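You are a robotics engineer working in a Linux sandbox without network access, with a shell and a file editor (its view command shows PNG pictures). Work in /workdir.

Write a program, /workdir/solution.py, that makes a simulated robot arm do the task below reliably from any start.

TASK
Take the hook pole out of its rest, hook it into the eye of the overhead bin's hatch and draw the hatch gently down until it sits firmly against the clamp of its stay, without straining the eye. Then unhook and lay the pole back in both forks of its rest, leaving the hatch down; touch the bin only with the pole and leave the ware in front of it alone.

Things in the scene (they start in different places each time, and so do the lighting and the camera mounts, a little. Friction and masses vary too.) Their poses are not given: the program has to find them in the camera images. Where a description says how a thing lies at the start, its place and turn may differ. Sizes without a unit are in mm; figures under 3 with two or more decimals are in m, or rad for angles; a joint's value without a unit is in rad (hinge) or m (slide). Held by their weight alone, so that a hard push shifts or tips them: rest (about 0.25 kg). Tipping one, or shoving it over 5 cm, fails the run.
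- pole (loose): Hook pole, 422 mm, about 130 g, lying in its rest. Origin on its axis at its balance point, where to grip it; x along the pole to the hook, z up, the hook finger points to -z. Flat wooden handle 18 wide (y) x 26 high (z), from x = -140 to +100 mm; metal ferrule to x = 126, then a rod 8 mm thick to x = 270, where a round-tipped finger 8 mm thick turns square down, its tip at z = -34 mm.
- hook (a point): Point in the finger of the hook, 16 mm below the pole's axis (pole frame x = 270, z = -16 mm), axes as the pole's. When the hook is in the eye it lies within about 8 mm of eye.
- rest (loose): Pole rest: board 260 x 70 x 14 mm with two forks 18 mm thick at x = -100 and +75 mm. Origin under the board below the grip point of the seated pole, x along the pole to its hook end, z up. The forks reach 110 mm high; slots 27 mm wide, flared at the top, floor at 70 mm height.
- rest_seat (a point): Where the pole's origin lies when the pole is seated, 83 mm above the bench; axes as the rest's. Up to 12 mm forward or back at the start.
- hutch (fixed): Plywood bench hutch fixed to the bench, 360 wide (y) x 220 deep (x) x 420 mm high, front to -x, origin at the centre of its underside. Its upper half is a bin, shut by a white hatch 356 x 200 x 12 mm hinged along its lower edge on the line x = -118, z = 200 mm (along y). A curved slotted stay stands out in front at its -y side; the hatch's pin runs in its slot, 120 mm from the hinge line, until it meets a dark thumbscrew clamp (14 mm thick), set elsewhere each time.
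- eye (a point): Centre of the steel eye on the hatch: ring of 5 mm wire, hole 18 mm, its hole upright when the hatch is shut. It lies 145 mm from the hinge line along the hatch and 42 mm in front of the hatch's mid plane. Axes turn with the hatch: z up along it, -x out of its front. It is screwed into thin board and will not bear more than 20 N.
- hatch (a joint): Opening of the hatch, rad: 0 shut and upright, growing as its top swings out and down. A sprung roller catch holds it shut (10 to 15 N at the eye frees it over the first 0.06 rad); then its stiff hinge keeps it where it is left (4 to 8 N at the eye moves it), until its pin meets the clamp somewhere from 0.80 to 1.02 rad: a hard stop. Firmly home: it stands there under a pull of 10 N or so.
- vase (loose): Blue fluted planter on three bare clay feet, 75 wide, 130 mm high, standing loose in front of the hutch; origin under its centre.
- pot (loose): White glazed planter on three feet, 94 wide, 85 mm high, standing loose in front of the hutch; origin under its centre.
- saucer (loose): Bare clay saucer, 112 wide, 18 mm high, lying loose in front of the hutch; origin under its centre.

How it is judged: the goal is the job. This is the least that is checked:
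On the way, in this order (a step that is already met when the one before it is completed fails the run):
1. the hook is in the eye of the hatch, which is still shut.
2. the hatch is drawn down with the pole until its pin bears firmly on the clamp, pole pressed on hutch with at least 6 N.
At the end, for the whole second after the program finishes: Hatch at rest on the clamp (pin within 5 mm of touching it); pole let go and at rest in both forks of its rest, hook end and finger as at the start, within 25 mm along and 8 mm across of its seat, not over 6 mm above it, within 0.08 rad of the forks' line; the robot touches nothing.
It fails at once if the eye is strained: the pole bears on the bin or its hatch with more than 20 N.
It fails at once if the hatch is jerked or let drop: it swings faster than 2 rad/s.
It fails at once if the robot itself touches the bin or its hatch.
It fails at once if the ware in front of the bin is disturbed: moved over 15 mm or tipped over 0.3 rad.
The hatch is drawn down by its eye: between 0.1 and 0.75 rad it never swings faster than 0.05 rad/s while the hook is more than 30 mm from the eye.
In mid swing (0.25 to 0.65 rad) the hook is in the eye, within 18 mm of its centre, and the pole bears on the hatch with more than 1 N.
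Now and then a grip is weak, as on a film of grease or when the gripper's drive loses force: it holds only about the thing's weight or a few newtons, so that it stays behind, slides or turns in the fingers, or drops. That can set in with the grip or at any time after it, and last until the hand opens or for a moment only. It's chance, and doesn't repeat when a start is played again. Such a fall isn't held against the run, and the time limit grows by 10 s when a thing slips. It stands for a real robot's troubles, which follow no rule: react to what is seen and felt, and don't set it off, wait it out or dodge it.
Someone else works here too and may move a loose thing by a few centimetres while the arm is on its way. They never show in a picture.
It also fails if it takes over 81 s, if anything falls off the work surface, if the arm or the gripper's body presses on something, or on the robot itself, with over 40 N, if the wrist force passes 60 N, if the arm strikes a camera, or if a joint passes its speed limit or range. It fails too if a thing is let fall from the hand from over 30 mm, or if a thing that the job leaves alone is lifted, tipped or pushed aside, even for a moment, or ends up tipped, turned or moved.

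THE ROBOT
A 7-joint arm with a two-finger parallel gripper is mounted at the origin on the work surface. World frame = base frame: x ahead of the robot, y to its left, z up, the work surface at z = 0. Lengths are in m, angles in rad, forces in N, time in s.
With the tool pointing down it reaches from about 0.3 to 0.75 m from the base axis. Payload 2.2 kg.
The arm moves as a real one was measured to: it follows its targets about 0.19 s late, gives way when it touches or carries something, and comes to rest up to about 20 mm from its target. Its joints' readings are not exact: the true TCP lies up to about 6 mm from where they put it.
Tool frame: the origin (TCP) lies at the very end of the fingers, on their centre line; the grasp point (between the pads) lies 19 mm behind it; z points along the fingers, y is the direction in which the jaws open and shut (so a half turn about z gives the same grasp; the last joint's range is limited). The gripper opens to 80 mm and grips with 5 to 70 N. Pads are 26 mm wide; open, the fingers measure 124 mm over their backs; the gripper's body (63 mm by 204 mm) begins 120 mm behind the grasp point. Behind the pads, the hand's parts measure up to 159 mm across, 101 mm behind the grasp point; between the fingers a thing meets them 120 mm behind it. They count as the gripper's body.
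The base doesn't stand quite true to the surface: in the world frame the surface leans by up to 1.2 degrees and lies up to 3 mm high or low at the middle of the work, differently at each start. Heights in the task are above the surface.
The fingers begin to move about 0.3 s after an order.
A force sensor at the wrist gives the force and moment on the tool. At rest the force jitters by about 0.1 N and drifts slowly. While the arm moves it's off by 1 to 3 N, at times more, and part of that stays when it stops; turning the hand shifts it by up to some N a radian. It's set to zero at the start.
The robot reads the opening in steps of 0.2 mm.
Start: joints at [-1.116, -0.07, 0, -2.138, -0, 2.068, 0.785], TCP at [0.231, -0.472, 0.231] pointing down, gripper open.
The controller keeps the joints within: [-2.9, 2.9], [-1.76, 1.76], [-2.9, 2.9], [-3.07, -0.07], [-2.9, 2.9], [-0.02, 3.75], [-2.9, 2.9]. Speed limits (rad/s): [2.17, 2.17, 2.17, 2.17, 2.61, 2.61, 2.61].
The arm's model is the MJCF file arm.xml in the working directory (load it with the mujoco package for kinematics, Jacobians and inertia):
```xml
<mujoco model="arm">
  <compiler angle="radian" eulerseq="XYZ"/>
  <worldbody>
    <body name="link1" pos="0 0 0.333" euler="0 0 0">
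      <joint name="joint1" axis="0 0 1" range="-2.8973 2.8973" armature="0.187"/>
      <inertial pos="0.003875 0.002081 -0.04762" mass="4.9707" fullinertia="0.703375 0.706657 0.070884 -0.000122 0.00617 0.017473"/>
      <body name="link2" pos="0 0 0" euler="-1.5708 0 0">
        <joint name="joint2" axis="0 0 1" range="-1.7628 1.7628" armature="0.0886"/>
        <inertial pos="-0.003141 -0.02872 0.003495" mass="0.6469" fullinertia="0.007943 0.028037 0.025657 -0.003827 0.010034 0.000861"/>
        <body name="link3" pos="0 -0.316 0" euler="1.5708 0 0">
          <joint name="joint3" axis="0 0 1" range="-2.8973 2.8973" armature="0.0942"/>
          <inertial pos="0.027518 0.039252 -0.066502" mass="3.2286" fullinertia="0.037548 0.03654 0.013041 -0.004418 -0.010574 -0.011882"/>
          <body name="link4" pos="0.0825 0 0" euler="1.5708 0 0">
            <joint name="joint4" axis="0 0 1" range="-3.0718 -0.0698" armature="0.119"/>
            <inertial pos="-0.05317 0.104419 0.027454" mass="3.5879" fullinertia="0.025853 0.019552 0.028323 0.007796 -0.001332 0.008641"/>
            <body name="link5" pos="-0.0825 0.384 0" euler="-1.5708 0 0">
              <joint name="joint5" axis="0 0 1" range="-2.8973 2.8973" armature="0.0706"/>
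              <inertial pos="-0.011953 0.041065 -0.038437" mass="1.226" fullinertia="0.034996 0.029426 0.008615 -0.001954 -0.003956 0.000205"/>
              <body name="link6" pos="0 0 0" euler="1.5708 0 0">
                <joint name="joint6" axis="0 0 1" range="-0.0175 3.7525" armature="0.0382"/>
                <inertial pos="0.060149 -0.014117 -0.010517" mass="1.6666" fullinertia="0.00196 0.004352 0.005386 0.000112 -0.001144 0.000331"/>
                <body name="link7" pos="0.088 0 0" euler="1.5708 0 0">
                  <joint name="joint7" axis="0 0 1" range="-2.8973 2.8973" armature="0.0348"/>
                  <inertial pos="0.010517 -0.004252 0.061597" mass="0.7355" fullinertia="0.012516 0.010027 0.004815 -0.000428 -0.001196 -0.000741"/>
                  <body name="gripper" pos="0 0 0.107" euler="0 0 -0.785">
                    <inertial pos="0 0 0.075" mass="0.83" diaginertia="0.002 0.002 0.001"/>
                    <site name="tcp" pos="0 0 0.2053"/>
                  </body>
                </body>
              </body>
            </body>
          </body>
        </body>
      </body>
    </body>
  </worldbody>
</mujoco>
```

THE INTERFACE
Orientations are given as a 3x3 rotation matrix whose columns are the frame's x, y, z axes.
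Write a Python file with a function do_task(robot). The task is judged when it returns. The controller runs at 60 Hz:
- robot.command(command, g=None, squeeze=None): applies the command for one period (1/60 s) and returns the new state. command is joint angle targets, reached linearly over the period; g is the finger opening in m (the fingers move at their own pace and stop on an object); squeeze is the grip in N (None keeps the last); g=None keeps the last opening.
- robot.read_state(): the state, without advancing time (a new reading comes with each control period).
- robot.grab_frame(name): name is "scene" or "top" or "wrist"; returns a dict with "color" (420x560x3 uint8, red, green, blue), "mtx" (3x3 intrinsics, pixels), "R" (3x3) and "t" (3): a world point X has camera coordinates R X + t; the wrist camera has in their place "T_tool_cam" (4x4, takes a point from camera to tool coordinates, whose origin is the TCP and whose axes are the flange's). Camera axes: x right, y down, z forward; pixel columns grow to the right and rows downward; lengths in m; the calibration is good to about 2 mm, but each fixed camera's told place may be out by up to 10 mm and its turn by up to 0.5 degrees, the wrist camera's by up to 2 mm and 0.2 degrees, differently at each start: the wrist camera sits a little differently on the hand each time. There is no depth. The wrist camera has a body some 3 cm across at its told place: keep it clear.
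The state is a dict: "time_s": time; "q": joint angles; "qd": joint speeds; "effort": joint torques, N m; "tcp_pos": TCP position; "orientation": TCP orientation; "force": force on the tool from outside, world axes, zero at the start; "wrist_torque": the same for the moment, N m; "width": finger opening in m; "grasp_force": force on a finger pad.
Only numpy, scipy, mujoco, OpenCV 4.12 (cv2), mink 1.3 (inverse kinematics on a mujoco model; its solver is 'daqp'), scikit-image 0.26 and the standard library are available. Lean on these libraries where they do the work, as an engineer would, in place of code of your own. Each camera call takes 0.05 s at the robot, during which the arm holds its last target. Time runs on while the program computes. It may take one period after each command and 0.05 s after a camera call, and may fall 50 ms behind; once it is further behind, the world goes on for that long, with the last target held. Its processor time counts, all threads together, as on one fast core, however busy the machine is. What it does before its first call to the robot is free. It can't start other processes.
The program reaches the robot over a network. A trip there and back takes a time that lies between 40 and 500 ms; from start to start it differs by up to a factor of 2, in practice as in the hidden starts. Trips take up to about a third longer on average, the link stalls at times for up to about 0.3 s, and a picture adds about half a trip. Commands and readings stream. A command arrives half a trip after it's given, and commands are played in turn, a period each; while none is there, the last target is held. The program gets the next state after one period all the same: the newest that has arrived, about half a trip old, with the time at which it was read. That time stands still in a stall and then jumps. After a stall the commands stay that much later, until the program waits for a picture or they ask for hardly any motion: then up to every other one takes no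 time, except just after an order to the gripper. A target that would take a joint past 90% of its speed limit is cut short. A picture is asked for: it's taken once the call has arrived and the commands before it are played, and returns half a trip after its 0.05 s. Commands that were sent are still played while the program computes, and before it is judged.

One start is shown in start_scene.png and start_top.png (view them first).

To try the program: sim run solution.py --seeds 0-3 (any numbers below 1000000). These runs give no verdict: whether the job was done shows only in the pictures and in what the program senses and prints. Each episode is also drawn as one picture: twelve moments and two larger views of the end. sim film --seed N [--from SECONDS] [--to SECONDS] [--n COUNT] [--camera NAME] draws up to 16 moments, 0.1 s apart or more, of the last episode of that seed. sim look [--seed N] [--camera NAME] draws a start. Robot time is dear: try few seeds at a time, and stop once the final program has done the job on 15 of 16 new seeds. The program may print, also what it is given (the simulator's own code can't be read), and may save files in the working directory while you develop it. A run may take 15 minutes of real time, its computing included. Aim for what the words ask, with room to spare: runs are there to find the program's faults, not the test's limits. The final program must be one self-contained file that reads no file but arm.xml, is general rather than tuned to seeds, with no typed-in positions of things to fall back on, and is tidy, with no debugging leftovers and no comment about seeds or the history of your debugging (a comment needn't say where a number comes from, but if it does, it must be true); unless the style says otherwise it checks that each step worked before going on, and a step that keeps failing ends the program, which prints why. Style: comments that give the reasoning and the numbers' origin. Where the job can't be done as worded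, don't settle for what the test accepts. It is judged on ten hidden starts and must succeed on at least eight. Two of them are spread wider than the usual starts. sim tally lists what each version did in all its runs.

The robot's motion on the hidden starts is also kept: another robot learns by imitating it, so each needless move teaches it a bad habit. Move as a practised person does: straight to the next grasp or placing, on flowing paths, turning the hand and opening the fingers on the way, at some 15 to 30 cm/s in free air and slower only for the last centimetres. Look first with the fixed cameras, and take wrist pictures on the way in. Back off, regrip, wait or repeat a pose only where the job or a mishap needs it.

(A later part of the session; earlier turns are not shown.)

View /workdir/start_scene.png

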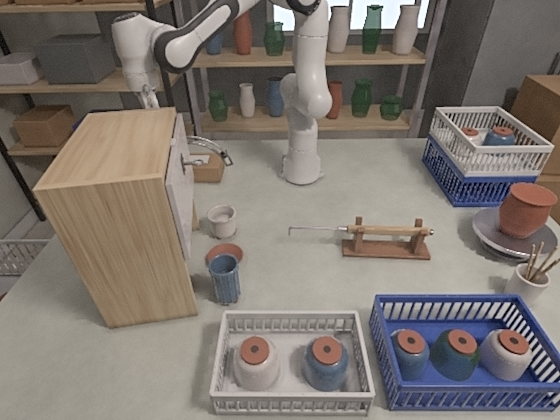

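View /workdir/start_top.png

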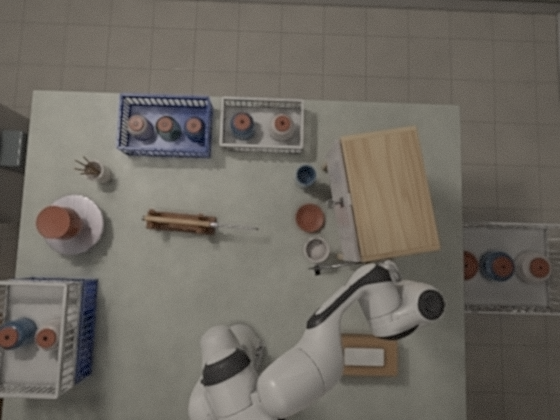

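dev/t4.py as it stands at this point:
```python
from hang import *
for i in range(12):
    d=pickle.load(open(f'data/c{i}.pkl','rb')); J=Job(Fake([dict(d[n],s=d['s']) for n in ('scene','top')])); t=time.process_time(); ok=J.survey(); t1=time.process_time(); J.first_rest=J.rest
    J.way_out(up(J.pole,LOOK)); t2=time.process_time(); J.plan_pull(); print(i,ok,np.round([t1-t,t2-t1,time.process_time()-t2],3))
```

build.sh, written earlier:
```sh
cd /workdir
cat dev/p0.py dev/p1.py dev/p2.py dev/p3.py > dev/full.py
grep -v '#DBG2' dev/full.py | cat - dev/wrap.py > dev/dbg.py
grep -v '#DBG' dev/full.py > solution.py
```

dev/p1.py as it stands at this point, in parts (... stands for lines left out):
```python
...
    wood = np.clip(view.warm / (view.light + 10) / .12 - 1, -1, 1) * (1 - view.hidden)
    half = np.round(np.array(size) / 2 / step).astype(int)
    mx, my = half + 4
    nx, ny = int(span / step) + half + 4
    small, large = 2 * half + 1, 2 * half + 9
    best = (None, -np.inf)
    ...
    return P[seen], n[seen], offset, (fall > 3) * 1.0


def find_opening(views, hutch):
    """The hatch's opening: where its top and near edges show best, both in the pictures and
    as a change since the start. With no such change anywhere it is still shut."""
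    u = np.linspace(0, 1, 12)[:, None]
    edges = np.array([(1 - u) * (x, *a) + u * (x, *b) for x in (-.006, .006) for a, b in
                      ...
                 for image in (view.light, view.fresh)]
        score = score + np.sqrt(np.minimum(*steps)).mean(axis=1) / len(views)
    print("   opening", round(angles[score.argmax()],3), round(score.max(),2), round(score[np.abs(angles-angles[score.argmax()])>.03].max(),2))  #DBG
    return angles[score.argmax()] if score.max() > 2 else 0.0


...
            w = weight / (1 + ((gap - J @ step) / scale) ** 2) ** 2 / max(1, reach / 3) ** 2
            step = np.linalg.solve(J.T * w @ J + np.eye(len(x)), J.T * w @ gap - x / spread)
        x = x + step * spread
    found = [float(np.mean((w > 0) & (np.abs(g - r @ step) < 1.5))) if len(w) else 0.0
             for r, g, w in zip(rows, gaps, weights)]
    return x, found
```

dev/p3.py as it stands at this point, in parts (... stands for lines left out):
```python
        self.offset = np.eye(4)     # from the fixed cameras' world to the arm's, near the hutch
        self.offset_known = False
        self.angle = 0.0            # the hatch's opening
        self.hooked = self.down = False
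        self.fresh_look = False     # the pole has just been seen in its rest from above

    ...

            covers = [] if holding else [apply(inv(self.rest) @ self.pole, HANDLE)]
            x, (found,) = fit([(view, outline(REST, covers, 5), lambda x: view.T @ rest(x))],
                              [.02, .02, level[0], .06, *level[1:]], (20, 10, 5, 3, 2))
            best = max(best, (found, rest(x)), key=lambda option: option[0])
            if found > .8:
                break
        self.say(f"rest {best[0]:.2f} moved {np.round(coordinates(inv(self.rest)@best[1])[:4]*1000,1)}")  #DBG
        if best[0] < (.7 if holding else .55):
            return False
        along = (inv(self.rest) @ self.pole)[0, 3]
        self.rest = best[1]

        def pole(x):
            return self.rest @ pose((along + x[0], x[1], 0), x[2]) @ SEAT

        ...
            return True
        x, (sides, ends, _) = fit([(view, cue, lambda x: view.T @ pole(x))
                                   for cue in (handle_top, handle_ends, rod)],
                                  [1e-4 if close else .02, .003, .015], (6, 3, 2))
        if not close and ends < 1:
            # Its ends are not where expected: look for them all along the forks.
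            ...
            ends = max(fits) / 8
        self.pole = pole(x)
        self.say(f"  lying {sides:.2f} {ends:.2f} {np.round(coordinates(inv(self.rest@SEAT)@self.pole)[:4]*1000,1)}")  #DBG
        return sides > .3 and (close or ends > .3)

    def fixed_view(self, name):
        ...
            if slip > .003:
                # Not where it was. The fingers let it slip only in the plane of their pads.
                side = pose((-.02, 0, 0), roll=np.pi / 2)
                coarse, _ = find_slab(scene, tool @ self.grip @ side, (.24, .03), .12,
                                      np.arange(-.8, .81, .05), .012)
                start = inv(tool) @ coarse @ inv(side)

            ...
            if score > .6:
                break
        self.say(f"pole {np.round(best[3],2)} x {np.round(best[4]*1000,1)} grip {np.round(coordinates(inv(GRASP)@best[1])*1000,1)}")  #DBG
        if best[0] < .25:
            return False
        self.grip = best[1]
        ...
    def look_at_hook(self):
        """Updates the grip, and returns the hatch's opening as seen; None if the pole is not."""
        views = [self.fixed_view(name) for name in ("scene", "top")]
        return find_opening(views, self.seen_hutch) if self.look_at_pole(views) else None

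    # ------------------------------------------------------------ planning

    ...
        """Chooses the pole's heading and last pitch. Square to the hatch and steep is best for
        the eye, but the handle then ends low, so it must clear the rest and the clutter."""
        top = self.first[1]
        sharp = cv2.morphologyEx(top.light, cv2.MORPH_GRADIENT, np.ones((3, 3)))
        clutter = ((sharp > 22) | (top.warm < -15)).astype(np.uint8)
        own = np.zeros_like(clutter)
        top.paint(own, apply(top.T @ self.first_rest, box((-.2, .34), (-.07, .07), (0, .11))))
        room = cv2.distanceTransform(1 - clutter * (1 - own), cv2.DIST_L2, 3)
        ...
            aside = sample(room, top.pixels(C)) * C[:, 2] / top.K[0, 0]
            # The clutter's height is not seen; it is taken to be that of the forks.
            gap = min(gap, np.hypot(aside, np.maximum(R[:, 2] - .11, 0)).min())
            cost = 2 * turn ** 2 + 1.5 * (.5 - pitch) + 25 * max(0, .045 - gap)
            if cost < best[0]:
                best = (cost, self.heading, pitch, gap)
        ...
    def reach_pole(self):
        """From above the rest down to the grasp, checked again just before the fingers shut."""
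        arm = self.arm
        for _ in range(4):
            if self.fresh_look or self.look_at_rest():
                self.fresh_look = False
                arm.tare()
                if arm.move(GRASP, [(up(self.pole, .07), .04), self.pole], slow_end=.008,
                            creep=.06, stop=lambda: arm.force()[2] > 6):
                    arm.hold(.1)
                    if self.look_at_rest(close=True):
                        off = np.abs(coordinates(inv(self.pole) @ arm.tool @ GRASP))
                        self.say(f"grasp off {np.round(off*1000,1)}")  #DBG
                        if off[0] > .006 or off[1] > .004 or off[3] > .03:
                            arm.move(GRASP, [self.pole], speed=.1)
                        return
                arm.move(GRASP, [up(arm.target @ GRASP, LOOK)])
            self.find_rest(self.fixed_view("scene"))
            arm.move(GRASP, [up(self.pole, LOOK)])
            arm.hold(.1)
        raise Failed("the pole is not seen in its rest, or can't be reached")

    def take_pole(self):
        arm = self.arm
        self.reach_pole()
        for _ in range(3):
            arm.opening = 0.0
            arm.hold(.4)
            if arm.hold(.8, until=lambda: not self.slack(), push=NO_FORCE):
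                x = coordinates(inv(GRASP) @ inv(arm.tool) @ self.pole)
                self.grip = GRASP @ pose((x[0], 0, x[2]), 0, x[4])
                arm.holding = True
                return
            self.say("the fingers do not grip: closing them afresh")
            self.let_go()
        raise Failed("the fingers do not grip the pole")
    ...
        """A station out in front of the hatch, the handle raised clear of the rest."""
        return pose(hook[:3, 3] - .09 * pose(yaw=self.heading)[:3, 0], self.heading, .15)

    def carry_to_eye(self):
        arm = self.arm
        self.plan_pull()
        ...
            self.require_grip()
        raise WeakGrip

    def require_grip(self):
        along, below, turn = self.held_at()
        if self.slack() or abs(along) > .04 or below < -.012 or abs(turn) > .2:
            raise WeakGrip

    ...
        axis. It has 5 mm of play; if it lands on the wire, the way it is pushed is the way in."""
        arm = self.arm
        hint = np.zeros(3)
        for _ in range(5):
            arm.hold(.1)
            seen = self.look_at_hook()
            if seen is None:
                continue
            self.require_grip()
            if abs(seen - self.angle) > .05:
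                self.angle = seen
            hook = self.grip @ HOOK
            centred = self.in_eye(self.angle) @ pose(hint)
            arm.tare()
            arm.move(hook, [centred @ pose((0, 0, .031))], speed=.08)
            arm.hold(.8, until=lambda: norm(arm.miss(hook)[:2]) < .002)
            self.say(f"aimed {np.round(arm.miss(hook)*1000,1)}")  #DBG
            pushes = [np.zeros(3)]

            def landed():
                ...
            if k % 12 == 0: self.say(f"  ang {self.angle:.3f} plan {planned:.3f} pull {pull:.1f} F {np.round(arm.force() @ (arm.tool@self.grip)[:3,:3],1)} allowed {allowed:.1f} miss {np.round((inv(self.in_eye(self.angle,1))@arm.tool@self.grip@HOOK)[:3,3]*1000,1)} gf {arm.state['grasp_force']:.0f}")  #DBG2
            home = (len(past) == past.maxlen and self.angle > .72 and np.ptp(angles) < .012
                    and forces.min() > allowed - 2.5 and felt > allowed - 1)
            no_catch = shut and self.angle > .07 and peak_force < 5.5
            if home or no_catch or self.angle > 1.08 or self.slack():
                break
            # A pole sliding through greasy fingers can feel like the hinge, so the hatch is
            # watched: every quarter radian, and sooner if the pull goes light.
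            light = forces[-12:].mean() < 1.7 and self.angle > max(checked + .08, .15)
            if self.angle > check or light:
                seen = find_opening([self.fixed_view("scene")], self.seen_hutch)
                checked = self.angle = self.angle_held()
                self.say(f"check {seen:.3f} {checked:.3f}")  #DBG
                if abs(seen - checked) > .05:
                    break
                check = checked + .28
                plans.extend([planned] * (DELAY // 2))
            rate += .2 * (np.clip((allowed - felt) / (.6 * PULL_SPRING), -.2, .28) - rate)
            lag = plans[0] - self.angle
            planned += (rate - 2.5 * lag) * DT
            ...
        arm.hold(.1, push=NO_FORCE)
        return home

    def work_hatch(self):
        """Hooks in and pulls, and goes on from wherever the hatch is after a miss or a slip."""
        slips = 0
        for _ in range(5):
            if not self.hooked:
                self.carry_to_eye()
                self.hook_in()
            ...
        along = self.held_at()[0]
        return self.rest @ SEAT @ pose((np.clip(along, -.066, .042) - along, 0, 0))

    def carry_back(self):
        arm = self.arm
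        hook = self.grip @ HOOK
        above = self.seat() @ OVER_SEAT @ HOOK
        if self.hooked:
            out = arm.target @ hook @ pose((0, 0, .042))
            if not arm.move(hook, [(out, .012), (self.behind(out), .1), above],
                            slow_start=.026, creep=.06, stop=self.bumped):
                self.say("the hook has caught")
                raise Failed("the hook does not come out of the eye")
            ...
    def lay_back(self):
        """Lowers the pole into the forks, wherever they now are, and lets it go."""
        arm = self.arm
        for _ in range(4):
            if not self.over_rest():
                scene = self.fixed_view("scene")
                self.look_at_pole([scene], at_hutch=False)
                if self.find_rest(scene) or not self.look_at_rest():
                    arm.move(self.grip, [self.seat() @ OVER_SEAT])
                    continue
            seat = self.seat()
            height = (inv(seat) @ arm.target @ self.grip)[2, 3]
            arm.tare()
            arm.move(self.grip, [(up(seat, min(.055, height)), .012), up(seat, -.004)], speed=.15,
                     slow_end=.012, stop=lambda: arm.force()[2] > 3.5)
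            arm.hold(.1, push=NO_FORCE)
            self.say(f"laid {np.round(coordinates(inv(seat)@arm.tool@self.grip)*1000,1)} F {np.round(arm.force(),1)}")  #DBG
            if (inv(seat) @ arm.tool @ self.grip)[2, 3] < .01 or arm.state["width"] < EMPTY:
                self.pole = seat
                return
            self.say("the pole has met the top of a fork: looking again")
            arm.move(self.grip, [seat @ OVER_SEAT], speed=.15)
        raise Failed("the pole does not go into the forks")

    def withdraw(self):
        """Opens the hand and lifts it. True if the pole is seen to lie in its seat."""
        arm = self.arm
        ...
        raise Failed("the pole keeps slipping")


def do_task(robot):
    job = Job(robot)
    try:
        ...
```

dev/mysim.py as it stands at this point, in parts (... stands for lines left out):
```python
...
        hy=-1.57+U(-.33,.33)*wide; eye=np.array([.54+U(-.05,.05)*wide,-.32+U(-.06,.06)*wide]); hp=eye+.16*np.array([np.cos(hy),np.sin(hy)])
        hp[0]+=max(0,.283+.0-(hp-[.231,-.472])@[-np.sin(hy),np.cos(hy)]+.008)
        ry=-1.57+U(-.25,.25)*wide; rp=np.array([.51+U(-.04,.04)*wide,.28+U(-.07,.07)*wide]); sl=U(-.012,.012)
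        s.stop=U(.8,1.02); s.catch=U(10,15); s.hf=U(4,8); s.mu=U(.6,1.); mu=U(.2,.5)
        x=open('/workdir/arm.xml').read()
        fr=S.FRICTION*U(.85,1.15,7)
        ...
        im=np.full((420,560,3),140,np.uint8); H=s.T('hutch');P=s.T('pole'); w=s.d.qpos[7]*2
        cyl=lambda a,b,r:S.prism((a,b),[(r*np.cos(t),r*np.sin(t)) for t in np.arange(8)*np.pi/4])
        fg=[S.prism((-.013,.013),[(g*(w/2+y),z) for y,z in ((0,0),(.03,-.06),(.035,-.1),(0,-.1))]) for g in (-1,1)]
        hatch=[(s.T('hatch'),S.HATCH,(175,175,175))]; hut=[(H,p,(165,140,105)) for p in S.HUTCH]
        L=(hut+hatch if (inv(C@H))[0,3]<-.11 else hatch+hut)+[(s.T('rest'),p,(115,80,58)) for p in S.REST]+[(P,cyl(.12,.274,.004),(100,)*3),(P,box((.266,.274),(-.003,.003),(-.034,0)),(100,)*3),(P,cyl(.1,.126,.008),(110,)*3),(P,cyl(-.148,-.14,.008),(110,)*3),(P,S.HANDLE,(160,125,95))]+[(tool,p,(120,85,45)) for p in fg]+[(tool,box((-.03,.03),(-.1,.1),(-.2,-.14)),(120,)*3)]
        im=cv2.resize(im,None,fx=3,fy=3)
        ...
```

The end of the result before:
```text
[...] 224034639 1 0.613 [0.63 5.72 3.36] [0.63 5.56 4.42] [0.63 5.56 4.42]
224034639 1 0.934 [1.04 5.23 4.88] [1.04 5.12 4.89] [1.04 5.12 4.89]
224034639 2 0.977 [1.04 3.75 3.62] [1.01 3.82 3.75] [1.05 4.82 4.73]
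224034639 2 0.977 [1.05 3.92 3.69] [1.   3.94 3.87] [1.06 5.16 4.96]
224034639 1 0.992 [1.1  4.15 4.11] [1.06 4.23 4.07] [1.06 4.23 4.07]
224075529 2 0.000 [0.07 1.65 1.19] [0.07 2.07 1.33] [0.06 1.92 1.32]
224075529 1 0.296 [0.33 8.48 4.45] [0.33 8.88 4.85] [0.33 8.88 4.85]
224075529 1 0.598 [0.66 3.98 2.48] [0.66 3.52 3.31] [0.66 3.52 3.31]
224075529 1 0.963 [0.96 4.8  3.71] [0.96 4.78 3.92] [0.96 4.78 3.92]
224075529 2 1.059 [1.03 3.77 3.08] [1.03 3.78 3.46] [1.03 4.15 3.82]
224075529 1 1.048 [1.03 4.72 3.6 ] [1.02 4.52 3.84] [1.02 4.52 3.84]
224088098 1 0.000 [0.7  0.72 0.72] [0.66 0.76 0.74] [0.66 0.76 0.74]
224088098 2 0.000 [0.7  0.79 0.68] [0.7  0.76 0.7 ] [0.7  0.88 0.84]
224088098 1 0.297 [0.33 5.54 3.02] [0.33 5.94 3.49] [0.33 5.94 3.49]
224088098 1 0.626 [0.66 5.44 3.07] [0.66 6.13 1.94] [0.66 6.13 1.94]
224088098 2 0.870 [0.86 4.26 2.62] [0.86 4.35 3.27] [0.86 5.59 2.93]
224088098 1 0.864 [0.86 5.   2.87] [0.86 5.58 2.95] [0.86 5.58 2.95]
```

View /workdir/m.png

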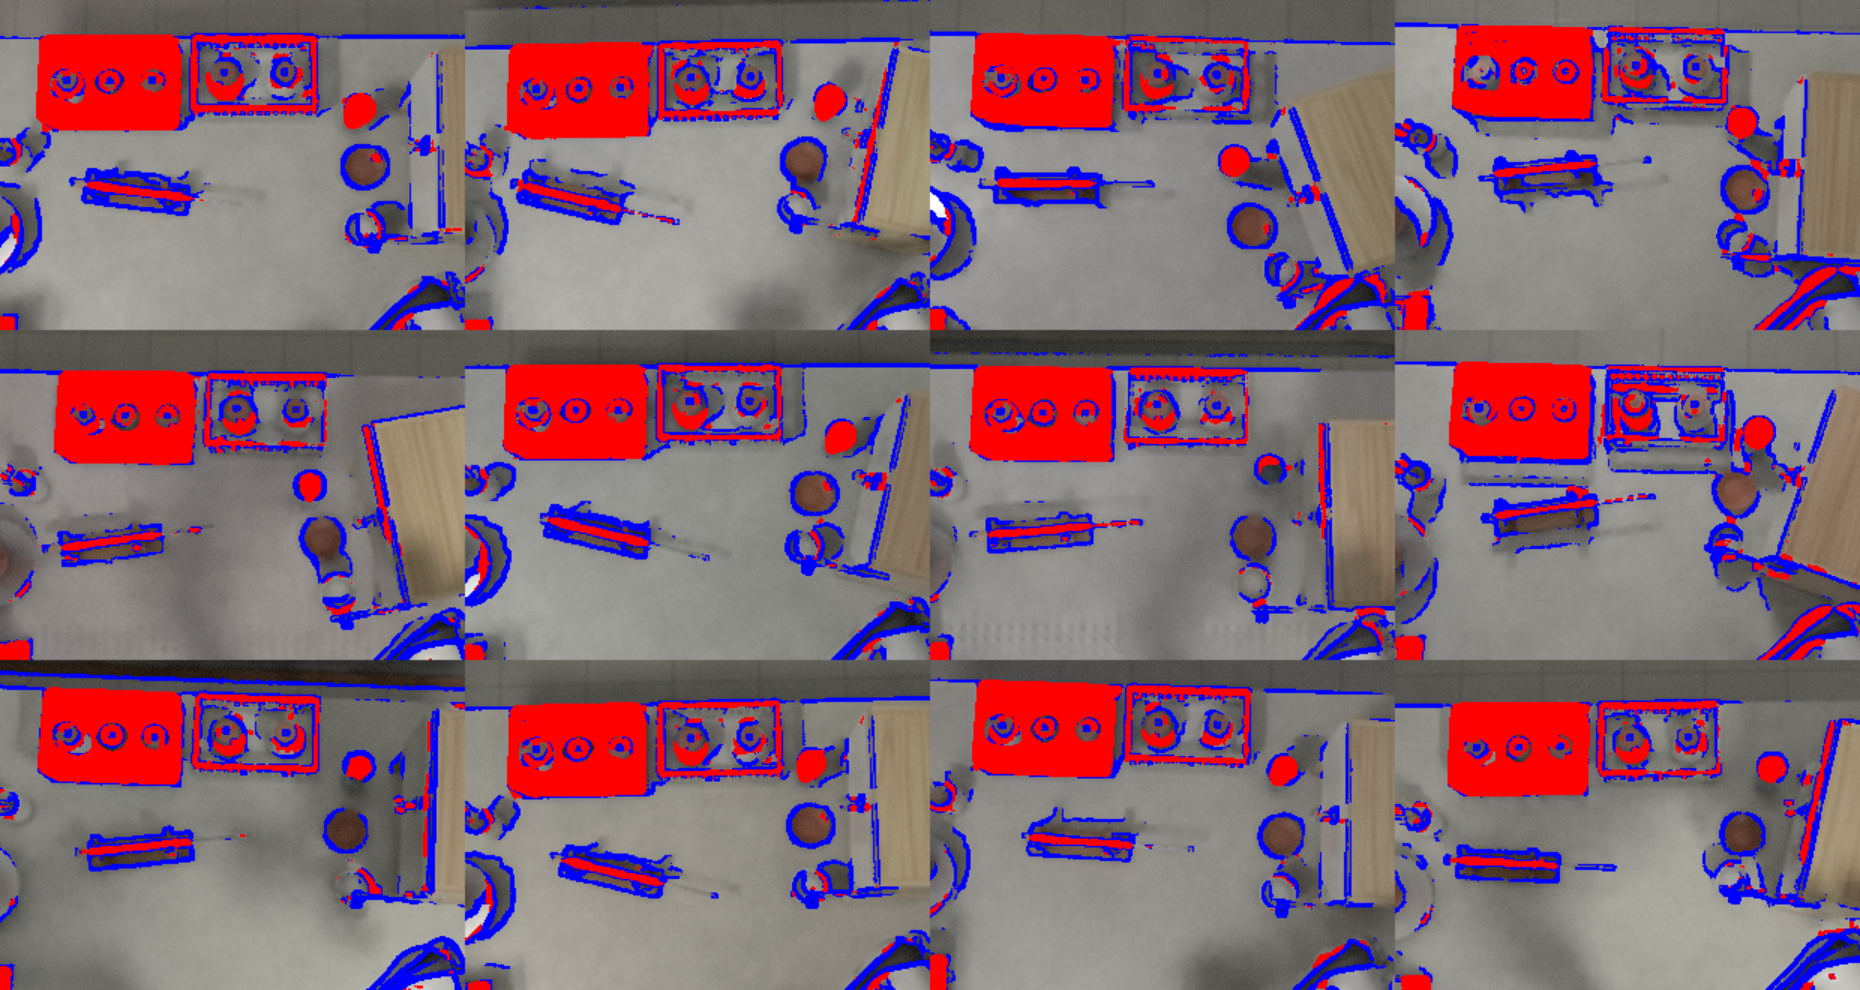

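```bash
cd /workdir; python - <<'E'
def rep(s,a,b):
    assert s.count(a)==1,(s.count(a),a); return s.replace(a,b)
s=open('dev/p1.py').read()
s=rep(s,"nx, ny = int(span / step) + half + 4","nx, ny = (np.array(span) / step).astype(int) + half + 4")
s=rep(s,'''def find_opening(views, hutch):
    """The hatch's opening: where its top and near edges show best, both in the pictures and
    as a change since the start. With no such change anywhere it is still shut."""''','''def find_opening(views, hutch, expected):
    """The hatch's opening: where its top and near edges show best, both in the pictures and
    as a change since the start. With no such change anywhere it is still shut. Its two faces
    can pass for each other, 0.06 rad apart, so a near tie goes to the expected opening."""''')
s=rep(s,"    return angles[score.argmax()] if score.max() > 2 else 0.0","""    if score.max() < 2.4:
        return 0.0
    return angles[np.argmax(score * (1 + .2 * (np.abs(angles - expected) < .055)))]""")
s=rep(s,"(np.abs(g - r @ step) < 1.5)","(np.abs(g - r @ step) < .75 * reach)")
open('dev/p1.py','w').write(s)

s=open('dev/p3.py').read()
s=rep(s,"(20, 10, 5, 3, 2))\n            best","(20, 10, 5, 4, 4))\n            best")
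s=rep(s,"if best[0] < (.7 if holding else .55):","if best[0] < (.7 if holding else .5):")
s=rep(s,'''        self.rest = best[1]

''','''        # Past the held pole only one side shows. Unless the rest has really moved, its place
        # as seen from the grasp is the better one.
        change = coordinates(inv(self.rest) @ best[1])
        if not holding or norm(change[:2]) > .005 or abs(change[3]) > .03:
            self.rest = best[1]

''')
s=rep(s,".003, .015], (6, 3, 2))",".003, .015], (6, 3, 3))")
s=rep(s,"return sides > .3 and (close or ends > .3)","return close or (sides > .3 and ends > .3)")
s=rep(s,'''tool @ self.grip @ side, (.24, .03), .12,
''','''tool @ GRASP @ side, (.24, .03), (.12, .036),
''')
s=rep(s,"        if best[0] < .25:","        if best[0] < .3:")
s=rep(s,'''        return find_opening(views, self.seen_hutch) if self.look_at_pole(views) else None
''','''        if not self.look_at_pole(views):
            return None
        self.rest_moved = not self.hooked and self.find_rest(views[0])
        expected = self.angle_held(0) if self.hooked else self.angle
        return find_opening(views, self.seen_hutch, expected)
''')
s=rep(s,'''        sharp = cv2.morphologyEx(top.light, cv2.MORPH_GRADIENT, np.ones((3, 3)))
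        clutter = ((sharp > 22) | (top.warm < -15)).astype(np.uint8)
''','''        # Thin bright things and blue things are clutter; shadows are neither.
        rims = cv2.morphologyEx(top.light, cv2.MORPH_TOPHAT, np.ones((7, 7)))
        clutter = ((rims > 16) | (top.warm < -15)).astype(np.uint8)
''')
s=rep(s,"25 * max(0, .045 - gap)","25 * max(0, .04 - gap)")
s=rep(s,'''                if arm.move(GRASP, [(up(self.pole, .07), .04), self.pole], slow_end=.008,
                            creep=.06, stop=lambda: arm.force()[2] > 6):''','''                low = (arm.target @ GRASP - self.pole)[2, 3] < .07
                if arm.move(GRASP, [(up(self.pole, .07), .04), self.pole][int(low):],
                            slow_end=.008, creep=.06, stop=lambda: arm.force()[2] > 6):''')
a=s.index('    def carry_to_eye'); b=s.index('    def require_grip')
s=s[:a]+'''    def hover(self):
        """Where the hook waits to be aimed: far enough from eye and hatch to allow for a
        centimetre of error, and further out under a hatch that leans over it."""
        return self.in_eye(self.angle) @ pose((-.006 - .03 * self.angle, 0, .046))

    def carry_to_eye(self):
        arm = self.arm
        self.plan_pull()
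        for _ in range(4):
            hover, here = self.hover(), arm.target @ self.grip @ HOOK
            stations = [(self.behind(hover), .1), hover]
            if self.over_rest():
                # Straight up until the finger tips clear the forks.
                stations.insert(0, (up(here, self.rest[2, 3] + .2 - here[2, 3]), .07))
            elif norm((here - hover)[:3, 3]) < .12:
                stations = [hover]
            if arm.move(self.grip @ HOOK, stations, slow_start=.005, creep=.08,
                        stop=lambda: self.slack() or self.bumped()):
                return
            if self.over_rest():
                self.say("the grip has given way at the lift: taking the pole afresh")
                if not self.lower(self.pole):
                    raise WeakGrip
                self.let_go()
                self.fresh_look = True
                self.take_pole()
            else:
                self.say("the grip or the load has changed on the way: looking at the pole")
                self.look_at_pole([self.fixed_view("scene")], at_hutch=False)
                self.require_grip()
        raise WeakGrip

'''+s[b:]
s=rep(s,"abs(along) > .04 or below < -.012","abs(along) > .04 or below < -.015")
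s=rep(s,'''            if abs(seen - self.angle) > .05:
                self.angle = seen
            hook = self.grip @ HOOK
''','''            hook = self.grip @ HOOK
            if self.rest_moved or abs(seen - self.angle) > .07:
                self.angle = seen
                self.plan_pull()
                arm.move(hook, [self.hover()], speed=.15)
                continue
''')
s=rep(s,"no_catch = shut and self.angle > .07 and peak_force < 5.5","no_catch = shut and self.angle > .055 and peak_force < 5.5")
s=rep(s,"self.angle > 1.08 or","self.angle > 1.12 or")
s=rep(s,'''                seen = find_opening([self.fixed_view("scene")], self.seen_hutch)
                checked = self.angle = self.angle_held()
''','''                scene = self.fixed_view("scene")
                checked = self.angle = self.angle_held()
                seen = find_opening([scene], self.seen_hutch, checked - .02)
''')
s=rep(s,"if abs(seen - checked) > .05:","if seen < checked - .08:")
s=rep(s,"-.2, .28) - rate)","-.2, fastest) - rate)")
s=rep(s,"            rate += .2","            fastest = .2 if self.angle < .1 else .28\n            rate += .2")
a=s.index('    def work_hatch'); b=s.index('    def seat(')
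s=s[:a]+'''    def slides_back(self):
        """After a slide, pushes the finger against the back of the ring. A grip that is still
        weak lets the pole slide back to its balance point, without which it would swing down
        once unhooked. A grip that has recovered does not."""
        arm = self.arm
        hook, along = self.grip @ HOOK, self.held_at()[0]
        centred = self.in_eye(self.angle)
        play = (inv(self.in_eye(self.angle, 1)) @ centred)[0, 3]
        arm.tare()
        # The soft arm gives about 2.5 mm a newton, so the 3 N that it takes are added.
        arm.move(hook, [centred @ pose((play - along, 0, 0))], speed=.04,
                 push=(3 * centred[:3, 0], centred[:3, 3]), stop=lambda: norm(arm.force()) > 7)
        arm.hold(.2, push=(3 * centred[:3, 0], centred[:3, 3]))
        arm.move(hook, [arm.tool @ hook @ pose((-play, 0, 0))], speed=.06, push=NO_FORCE)
        self.look_at_hook()
        self.angle = max(self.angle_held(0), 0)
        return self.held_at()[0] - along > .004

    def work_hatch(self):
        """Hooks in and pulls, and goes on from wherever the hatch is after a miss or a slip."""
        arm = self.arm
        slips = 0
        for _ in range(5):
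            if not self.hooked:
                self.carry_to_eye()
                self.hook_in()
            home = self.draw_down()
            before = self.held_at()[0]
            seen = self.look_at_hook()
            if seen is None:
                seen = self.look_at_hook()
            if seen is None:
                raise Failed("the pole is not seen in the hand")
            self.angle = self.angle_held(0)
            slid = before - self.held_at()[0] > .006
            if abs(seen - self.angle) > (.1 if seen else .045):
                self.say("the hook is not in the eye")
                self.angle, self.hooked = seen, False
                arm.move(self.grip @ HOOK, [arm.target @ self.grip @ HOOK @ pose((0, 0, .04))],
                         speed=.1)
            elif home:
                self.down = True
                self.say(f"the hatch stands on the clamp at {seen:.2f} rad")
                return
            elif slid:
                self.say("the pole has slid in the fingers")
                slips += 1
                if self.slides_back() or slips > 1:
                    raise WeakGrip
            self.require_grip()
        raise Failed("the hatch does not come down to the clamp")

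'''+s[b:]
a=s.index('    def carry_back'); b=s.index('    def withdraw')
s=s[:a]+'''    def carry_back(self, speed):
        """Out of the eye along the finger, back from under the hatch, and over the rest."""
        arm = self.arm
        for _ in range(3):
            hook = self.grip @ HOOK
            here, above = arm.target @ hook, self.seat() @ OVER_SEAT @ HOOK
            if not self.hooked:
                if not self.over_rest():
                    near = norm((here - self.hover())[:3, 3]) < .1
                    arm.move(hook, [(self.behind(here), .1), above][int(not near):], speed=speed)
                return
            out = here @ pose((0, 0, .042))
            if arm.move(hook, [(out, .012), (self.behind(out), .1), above], speed=speed,
                        slow_start=.026, creep=.06, stop=self.bumped):
                self.hooked = False
                return
            self.say("the hook has caught: easing off")
            arm.move(hook, [arm.tool @ hook], speed=.1, push=NO_FORCE)
            seen = self.look_at_hook()
            self.angle = self.angle if seen is None else seen
            centred = self.in_eye(self.angle)
            self.hooked = norm((arm.tool @ self.grip @ HOOK - centred)[:3, 3]) < .028
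            if self.hooked:
                arm.move(self.grip @ HOOK, [centred], speed=.06, push=NO_FORCE)
        raise Failed("the hook does not come out of the eye")

    def lower(self, seat):
        """Lowers the pole into the forks. True if it has got down there, or is there already
        and the fingers are empty."""
        arm = self.arm
        height = (inv(seat) @ arm.target @ self.grip)[2, 3]
        stations = [(up(seat, .055), .012), up(seat, -.004)][int(height < .06):]
        arm.move(self.grip, stations, speed=.15, slow_end=.012, stop=lambda: arm.force()[2] > 4)
        arm.hold(.1, push=NO_FORCE)
        self.say(f"laid {np.round(coordinates(inv(seat)@arm.tool@self.grip)*1000,1)} F {np.round(arm.force(),1)}")  #DBG
        self.pole = seat
        return (inv(seat) @ arm.tool @ self.grip)[2, 3] < .01 or arm.state["width"] < EMPTY

    def lay_back(self):
        """Checks pole, hatch and rest from above the rest, and lays the pole in the forks."""
        arm = self.arm
        for _ in range(5):
            if not self.over_rest():
                scene = self.fixed_view("scene")
                self.look_at_pole([scene], at_hutch=False)
                seen = find_opening([scene], self.seen_hutch, self.angle)
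                if self.down and 0 < seen < self.angle - .1:
                    self.say("the hatch has been lifted off the clamp")
                    self.down, self.angle = False, seen
                if self.find_rest(scene) or not self.look_at_rest():
                    arm.move(self.grip, [self.seat() @ OVER_SEAT])
                    arm.hold(.1)
                    continue
                arm.tare()
            if self.lower(self.seat()):
                return
            self.say("the pole has met the top of a fork: looking again")
            arm.move(self.grip, [(up(arm.target @ self.grip, .05), .02), self.seat() @ OVER_SEAT],
                     speed=.15)
            arm.hold(.1)
        raise Failed("the pole does not go into the forks")

'''+s[b:]
a=s.index('        for _ in range(4):\n            self.take_pole()'); b=s.index('def do_task')
s=s[:a]+'''        for _ in range(4):
            self.take_pole()
            try:
                speed = .28
                try:
                    if not self.down:
                        self.work_hatch()
                except WeakGrip:
                    self.say("the grip is weak: laying the pole back to take it afresh")
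                    speed = .17
                self.carry_back(speed)
                self.lay_back()
            except Dropped:
                self.say("the pole has left the fingers")
                self.hooked = False
            if self.withdraw() and self.down:
                self.say("done: the hatch is down and the pole lies in its rest")
                return
        raise Failed("the pole keeps slipping")


'''+s[b:]
s=rep(s,"self.hooked = self.down = False","self.hooked = self.down = self.rest_moved = False")
s=rep(s,'''            arm.hold(.8, until=lambda: not''','''x''') if 0 else s
s=rep(s,'''                arm.holding = True
''','''                arm.holding = True
                arm.tare()
''')
s=rep(s,'''        for _ in range(5):
            arm.hold(.1)
            seen''','''        for _ in range(6):
            arm.hold(.1)
            seen''')
open('dev/p3.py','w').write(s)
s=open('dev/mysim.py').read()
s=s.replace("(175,175,175)","(190,190,190)").replace("s.catch=U(10,15); s.hf=U(4,8)","s.catch=U(8.5,14); s.hf=U(2.6,6)")
open('dev/mysim.py','w').write(s)
E
sh dev/build.sh; export OMP_NUM_THREADS=1; python dev/t4.py | grep pull; cat > dev/flt.sh <<'E'
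grep -vE "^$| (way|rest|pole|opening|check|aimed|in|laid|lying|find rest) [^a-z]|grasp off|pull turn|done:|stands on"
E
python dev/mysim.py "[(1+i,dict(fault=f)) for i,f in enumerate([('grease',t,99,h) for t in (0,6.8,8) for h in (1.,1.6,2.5,4.5)]+[('drive',t,d,h) for t,d,h in ((0.2,99,1),(0.2,99,4),(.7,99,1.6),(1.5,1,4),(5.6,.5,3),(5.6,99,3),(7,.4,1.6),(9,99,4),(12,99,2))]+[('grease',t,.6,h) for t in (0,2,5.8,7) for h in (1.1,3)])]" 1 | sh dev/flt.sh | cut -c1-200
```

```text
  0.0 s  pull turn 0.00 pitch 0.5 gap 0.050
  0.0 s  pull turn 0.20 pitch 0.5 gap 0.042
  0.0 s  pull turn 0.00 pitch 0.5 gap 0.180
  0.0 s  pull turn 0.20 pitch 0.5 gap 0.047
  0.0 s  pull turn 0.00 pitch 0.5 gap 0.053
  0.0 s  pull turn 0.00 pitch 0.5 gap 0.041
  0.0 s  pull turn 0.20 pitch 0.5 gap 0.053
  0.0 s  pull turn 0.30 pitch 0.5 gap 0.044
  0.0 s  pull turn -0.05 pitch 0.5 gap 0.045
  0.0 s  pull turn 0.00 pitch 0.5 gap 0.086
  0.0 s  pull turn -0.10 pitch 0.5 gap 0.045
  0.0 s  pull turn 0.15 pitch 0.5 gap 0.053
  7.1 s  the grip or the load has changed on the way: looking at the pole
  7.3 s  the pole has left the fingers
 21.2 s  end of pull: home True angle 0.885 force 12.2 peak 12.2 hinge 2.7
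 11.8 s  end of pull: home False angle 0.056 force 1.6 peak 1.6 hinge 0.0
 12.5 s  the pole has slid in the fingers
 14.2 s  the pole has left the fingers
 20.1 s  stopped: the pole is not seen in its rest, or can't be reached
 11.5 s  end of pull: home False angle 0.057 force 2.4 peak 2.5 hinge 0.0
 12.2 s  the pole has slid in the fingers
 13.7 s  the grip is weak: laying the pole back to take it afresh
 23.4 s  stopped: the pole is not seen in its rest, or can't be reached
 12.2 s  end of pull: home False angle 0.059 force 4.8 peak 4.8 hinge 0.0
 12.9 s  the pole has slid in the fingers
 17.1 s  end of pull: home False angle 0.325 force 6.1 peak 6.4 hinge 6.1
 17.8 s  the pole has slid in the fingers
 20.9 s  the pole has left the fingers
 26.5 s  stopped: the pole is not seen in its rest, or can't be reached
 13.2 s  end of pull: home False angle 0.428 force 1.3 peak 9.0 hinge 5.9
 13.9 s  the pole has left the fingers
 19.2 s  stopped: the pole is not seen in its rest, or can't be reached
 14.1 s  end of pull: home False angle 0.484 force 1.8 peak 12.2 hinge 1.2
 14.8 s  the pole has slid in the fingers
 17.0 s  the pole has left the fingers
 22.3 s  stopped: the pole is not seen in its rest, or can't be reached
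 13.6 s  end of pull: home False angle 0.416 force 2.4 peak 12.9 hinge 2.3
 14.4 s  the pole has slid in the fingers
 17.0 s  the pole has left the fingers
 22.7 s  stopped: the pole is not seen in its rest, or can't be reached
 16.4 s  end of pull: home False angle 0.927 force 5.1 peak 9.2 hinge 4.5
 17.1 s  the pole has slid in the fingers
 19.0 s  the grip is weak: laying the pole back to take it afresh
 33.9 s  end of pull: home True angle 0.879 force 12.0 peak 12.0 hinge 0.0
 15.2 s  end of pull: home False angle 0.690 force 1.0 peak 8.7 hinge 4.1
 15.9 s  the pole has left the fingers
 21.8 s  stopped: the pole is not seen in its rest, or can't be reached
 15.0 s  end of pull: home False angle 0.653 force 1.7 peak 10.7 hinge 5.7
 15.8 s  the pole has slid in the fingers
 18.4 s  the pole has left the fingers
 23.5 s  stopped: the pole is not seen in its rest, or can't be reached
 15.7 s  end of pull: home False angle 0.691 force 2.9 peak 13.7 hinge 2.6
 16.4 s  the pole has slid in the fingers
 19.4 s  the pole has left the fingers
 25.4 s  stopped: the pole is not seen in its rest, or can't be reached
 15.2 s  end of pull: home False angle 0.640 force 5.1 peak 13.3 hinge 4.8
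 15.8 s  the pole has slid in the fingers
 18.3 s  the grip is weak: laying the pole back to take it afresh
 36.1 s  end of pull: home True angle 0.810 force 11.4 peak 11.4 hinge 5.9
  6.8 s  the grip has given way at the lift: taking the pole afresh
 21.2 s  end of pull: home True angle 0.802 force 11.3 peak 13.3 hinge 5.7
  7.1 s  the grip has given way at the lift: taking the pole afresh
 21.7 s  end of pull: home True angle 0.965 force 11.8 peak 11.8 hinge 5.1
  7.0 s  the grip or the load has changed on the way: looking at the pole
  7.2 s  the grip is weak: laying the pole back to take it afresh
 26.0 s  end of pull: home True angle 0.877 force 12.4 peak 12.4 hinge 5.8
  7.9 s  the grip or the load has changed on the way: looking at the pole
  8.0 s  the grip is weak: laying the pole back to take it afresh
 27.7 s  end of pull: home True angle 0.939 force 12.2 peak 12.2 hinge 5.3
 12.1 s  end of pull: home False angle -0.002 force 9.9 peak 12.5 hinge 0.0
 12.7 s  the pole has slid in the fingers
 22.0 s  end of pull: home True angle 0.944 force 11.9 peak 14.9 hinge 4.8
 11.9 s  end of pull: home False angle -0.007 force 8.4 peak 9.4 hinge 0.0
 12.5 s  the pole has slid in the fingers
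 13.9 s  the grip is weak: laying the pole back to take it afresh
 33.8 s  end of pull: home True angle 0.932 force 12.1 peak 12.1 hinge 2.9
 13.4 s  end of pull: home False angle 0.360 force 1.0 peak 10.2 hinge 5.5
 14.1 s  the pole has slid in the fingers
 16.3 s  the grip is weak: laying the pole back to take it afresh
 37.2 s  end of pull: home True angle 0.924 force 12.6 peak 12.6 hinge 5.8
 15.2 s  end of pull: home False angle 0.735 force 4.2 peak 12.1 hinge 3.7
 15.9 s  the grip is weak: laying the pole back to take it afresh
 32.4 s  end of pull: home True angle 1.012 force 12.4 peak 12.4 hinge 0.2
 18.3 s  end of pull: home True angle 0.826 force 12.4 peak 13.8 hinge 5.4
  9.7 s  the grip is weak: laying the pole back to take it afresh
 31.3 s  end of pull: home True angle 0.979 force 11.7 peak 11.7 hinge 4.9
 17.5 s  end of pull: home True angle 0.848 force 11.5 peak 12.4 hinge 4.7
  9.0 s  the grip or the load has changed on the way: looking at the pole
  9.3 s  the pole has left the fingers
 14.6 s  stopped: the pole is not seen in its rest, or can't be reached
 17.1 s  end of pull: home True angle 0.969 force 11.7 peak 11.7 hinge 3.1
 12.6 s  end of pull: home False angle 0.115 force 1.0 peak 8.8 hinge 0.0
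 13.4 s  the pole has left the fingers
 19.3 s  stopped: the pole is not seen in its rest, or can't be reached
 14.4 s  end of pull: home False angle 0.344 force 9.0 peak 9.9 hinge 9.3
 15.0 s  the pole has slid in the fingers
 17.8 s  the grip is weak: laying the pole back to take it afresh
 39.5 s  end of pull: home True angle 0.851 force 11.8 peak 11.8 hinge 5.7
 13.2 s  end of pull: home False angle 0.455 force 1.0 peak 11.6 hinge 1.2
 13.9 s  the pole has left the fingers
 18.7 s  stopped: the pole is not seen in its rest, or can't be reached
 14.0 s  end of pull: home False angle 0.641 force 3.5 peak 8.6 hinge 3.1
 14.6 s  the pole has slid in the fingers
 20.9 s  end of pull: home True angle 0.873 force 12.1 peak 12.1 hinge 3.6
```

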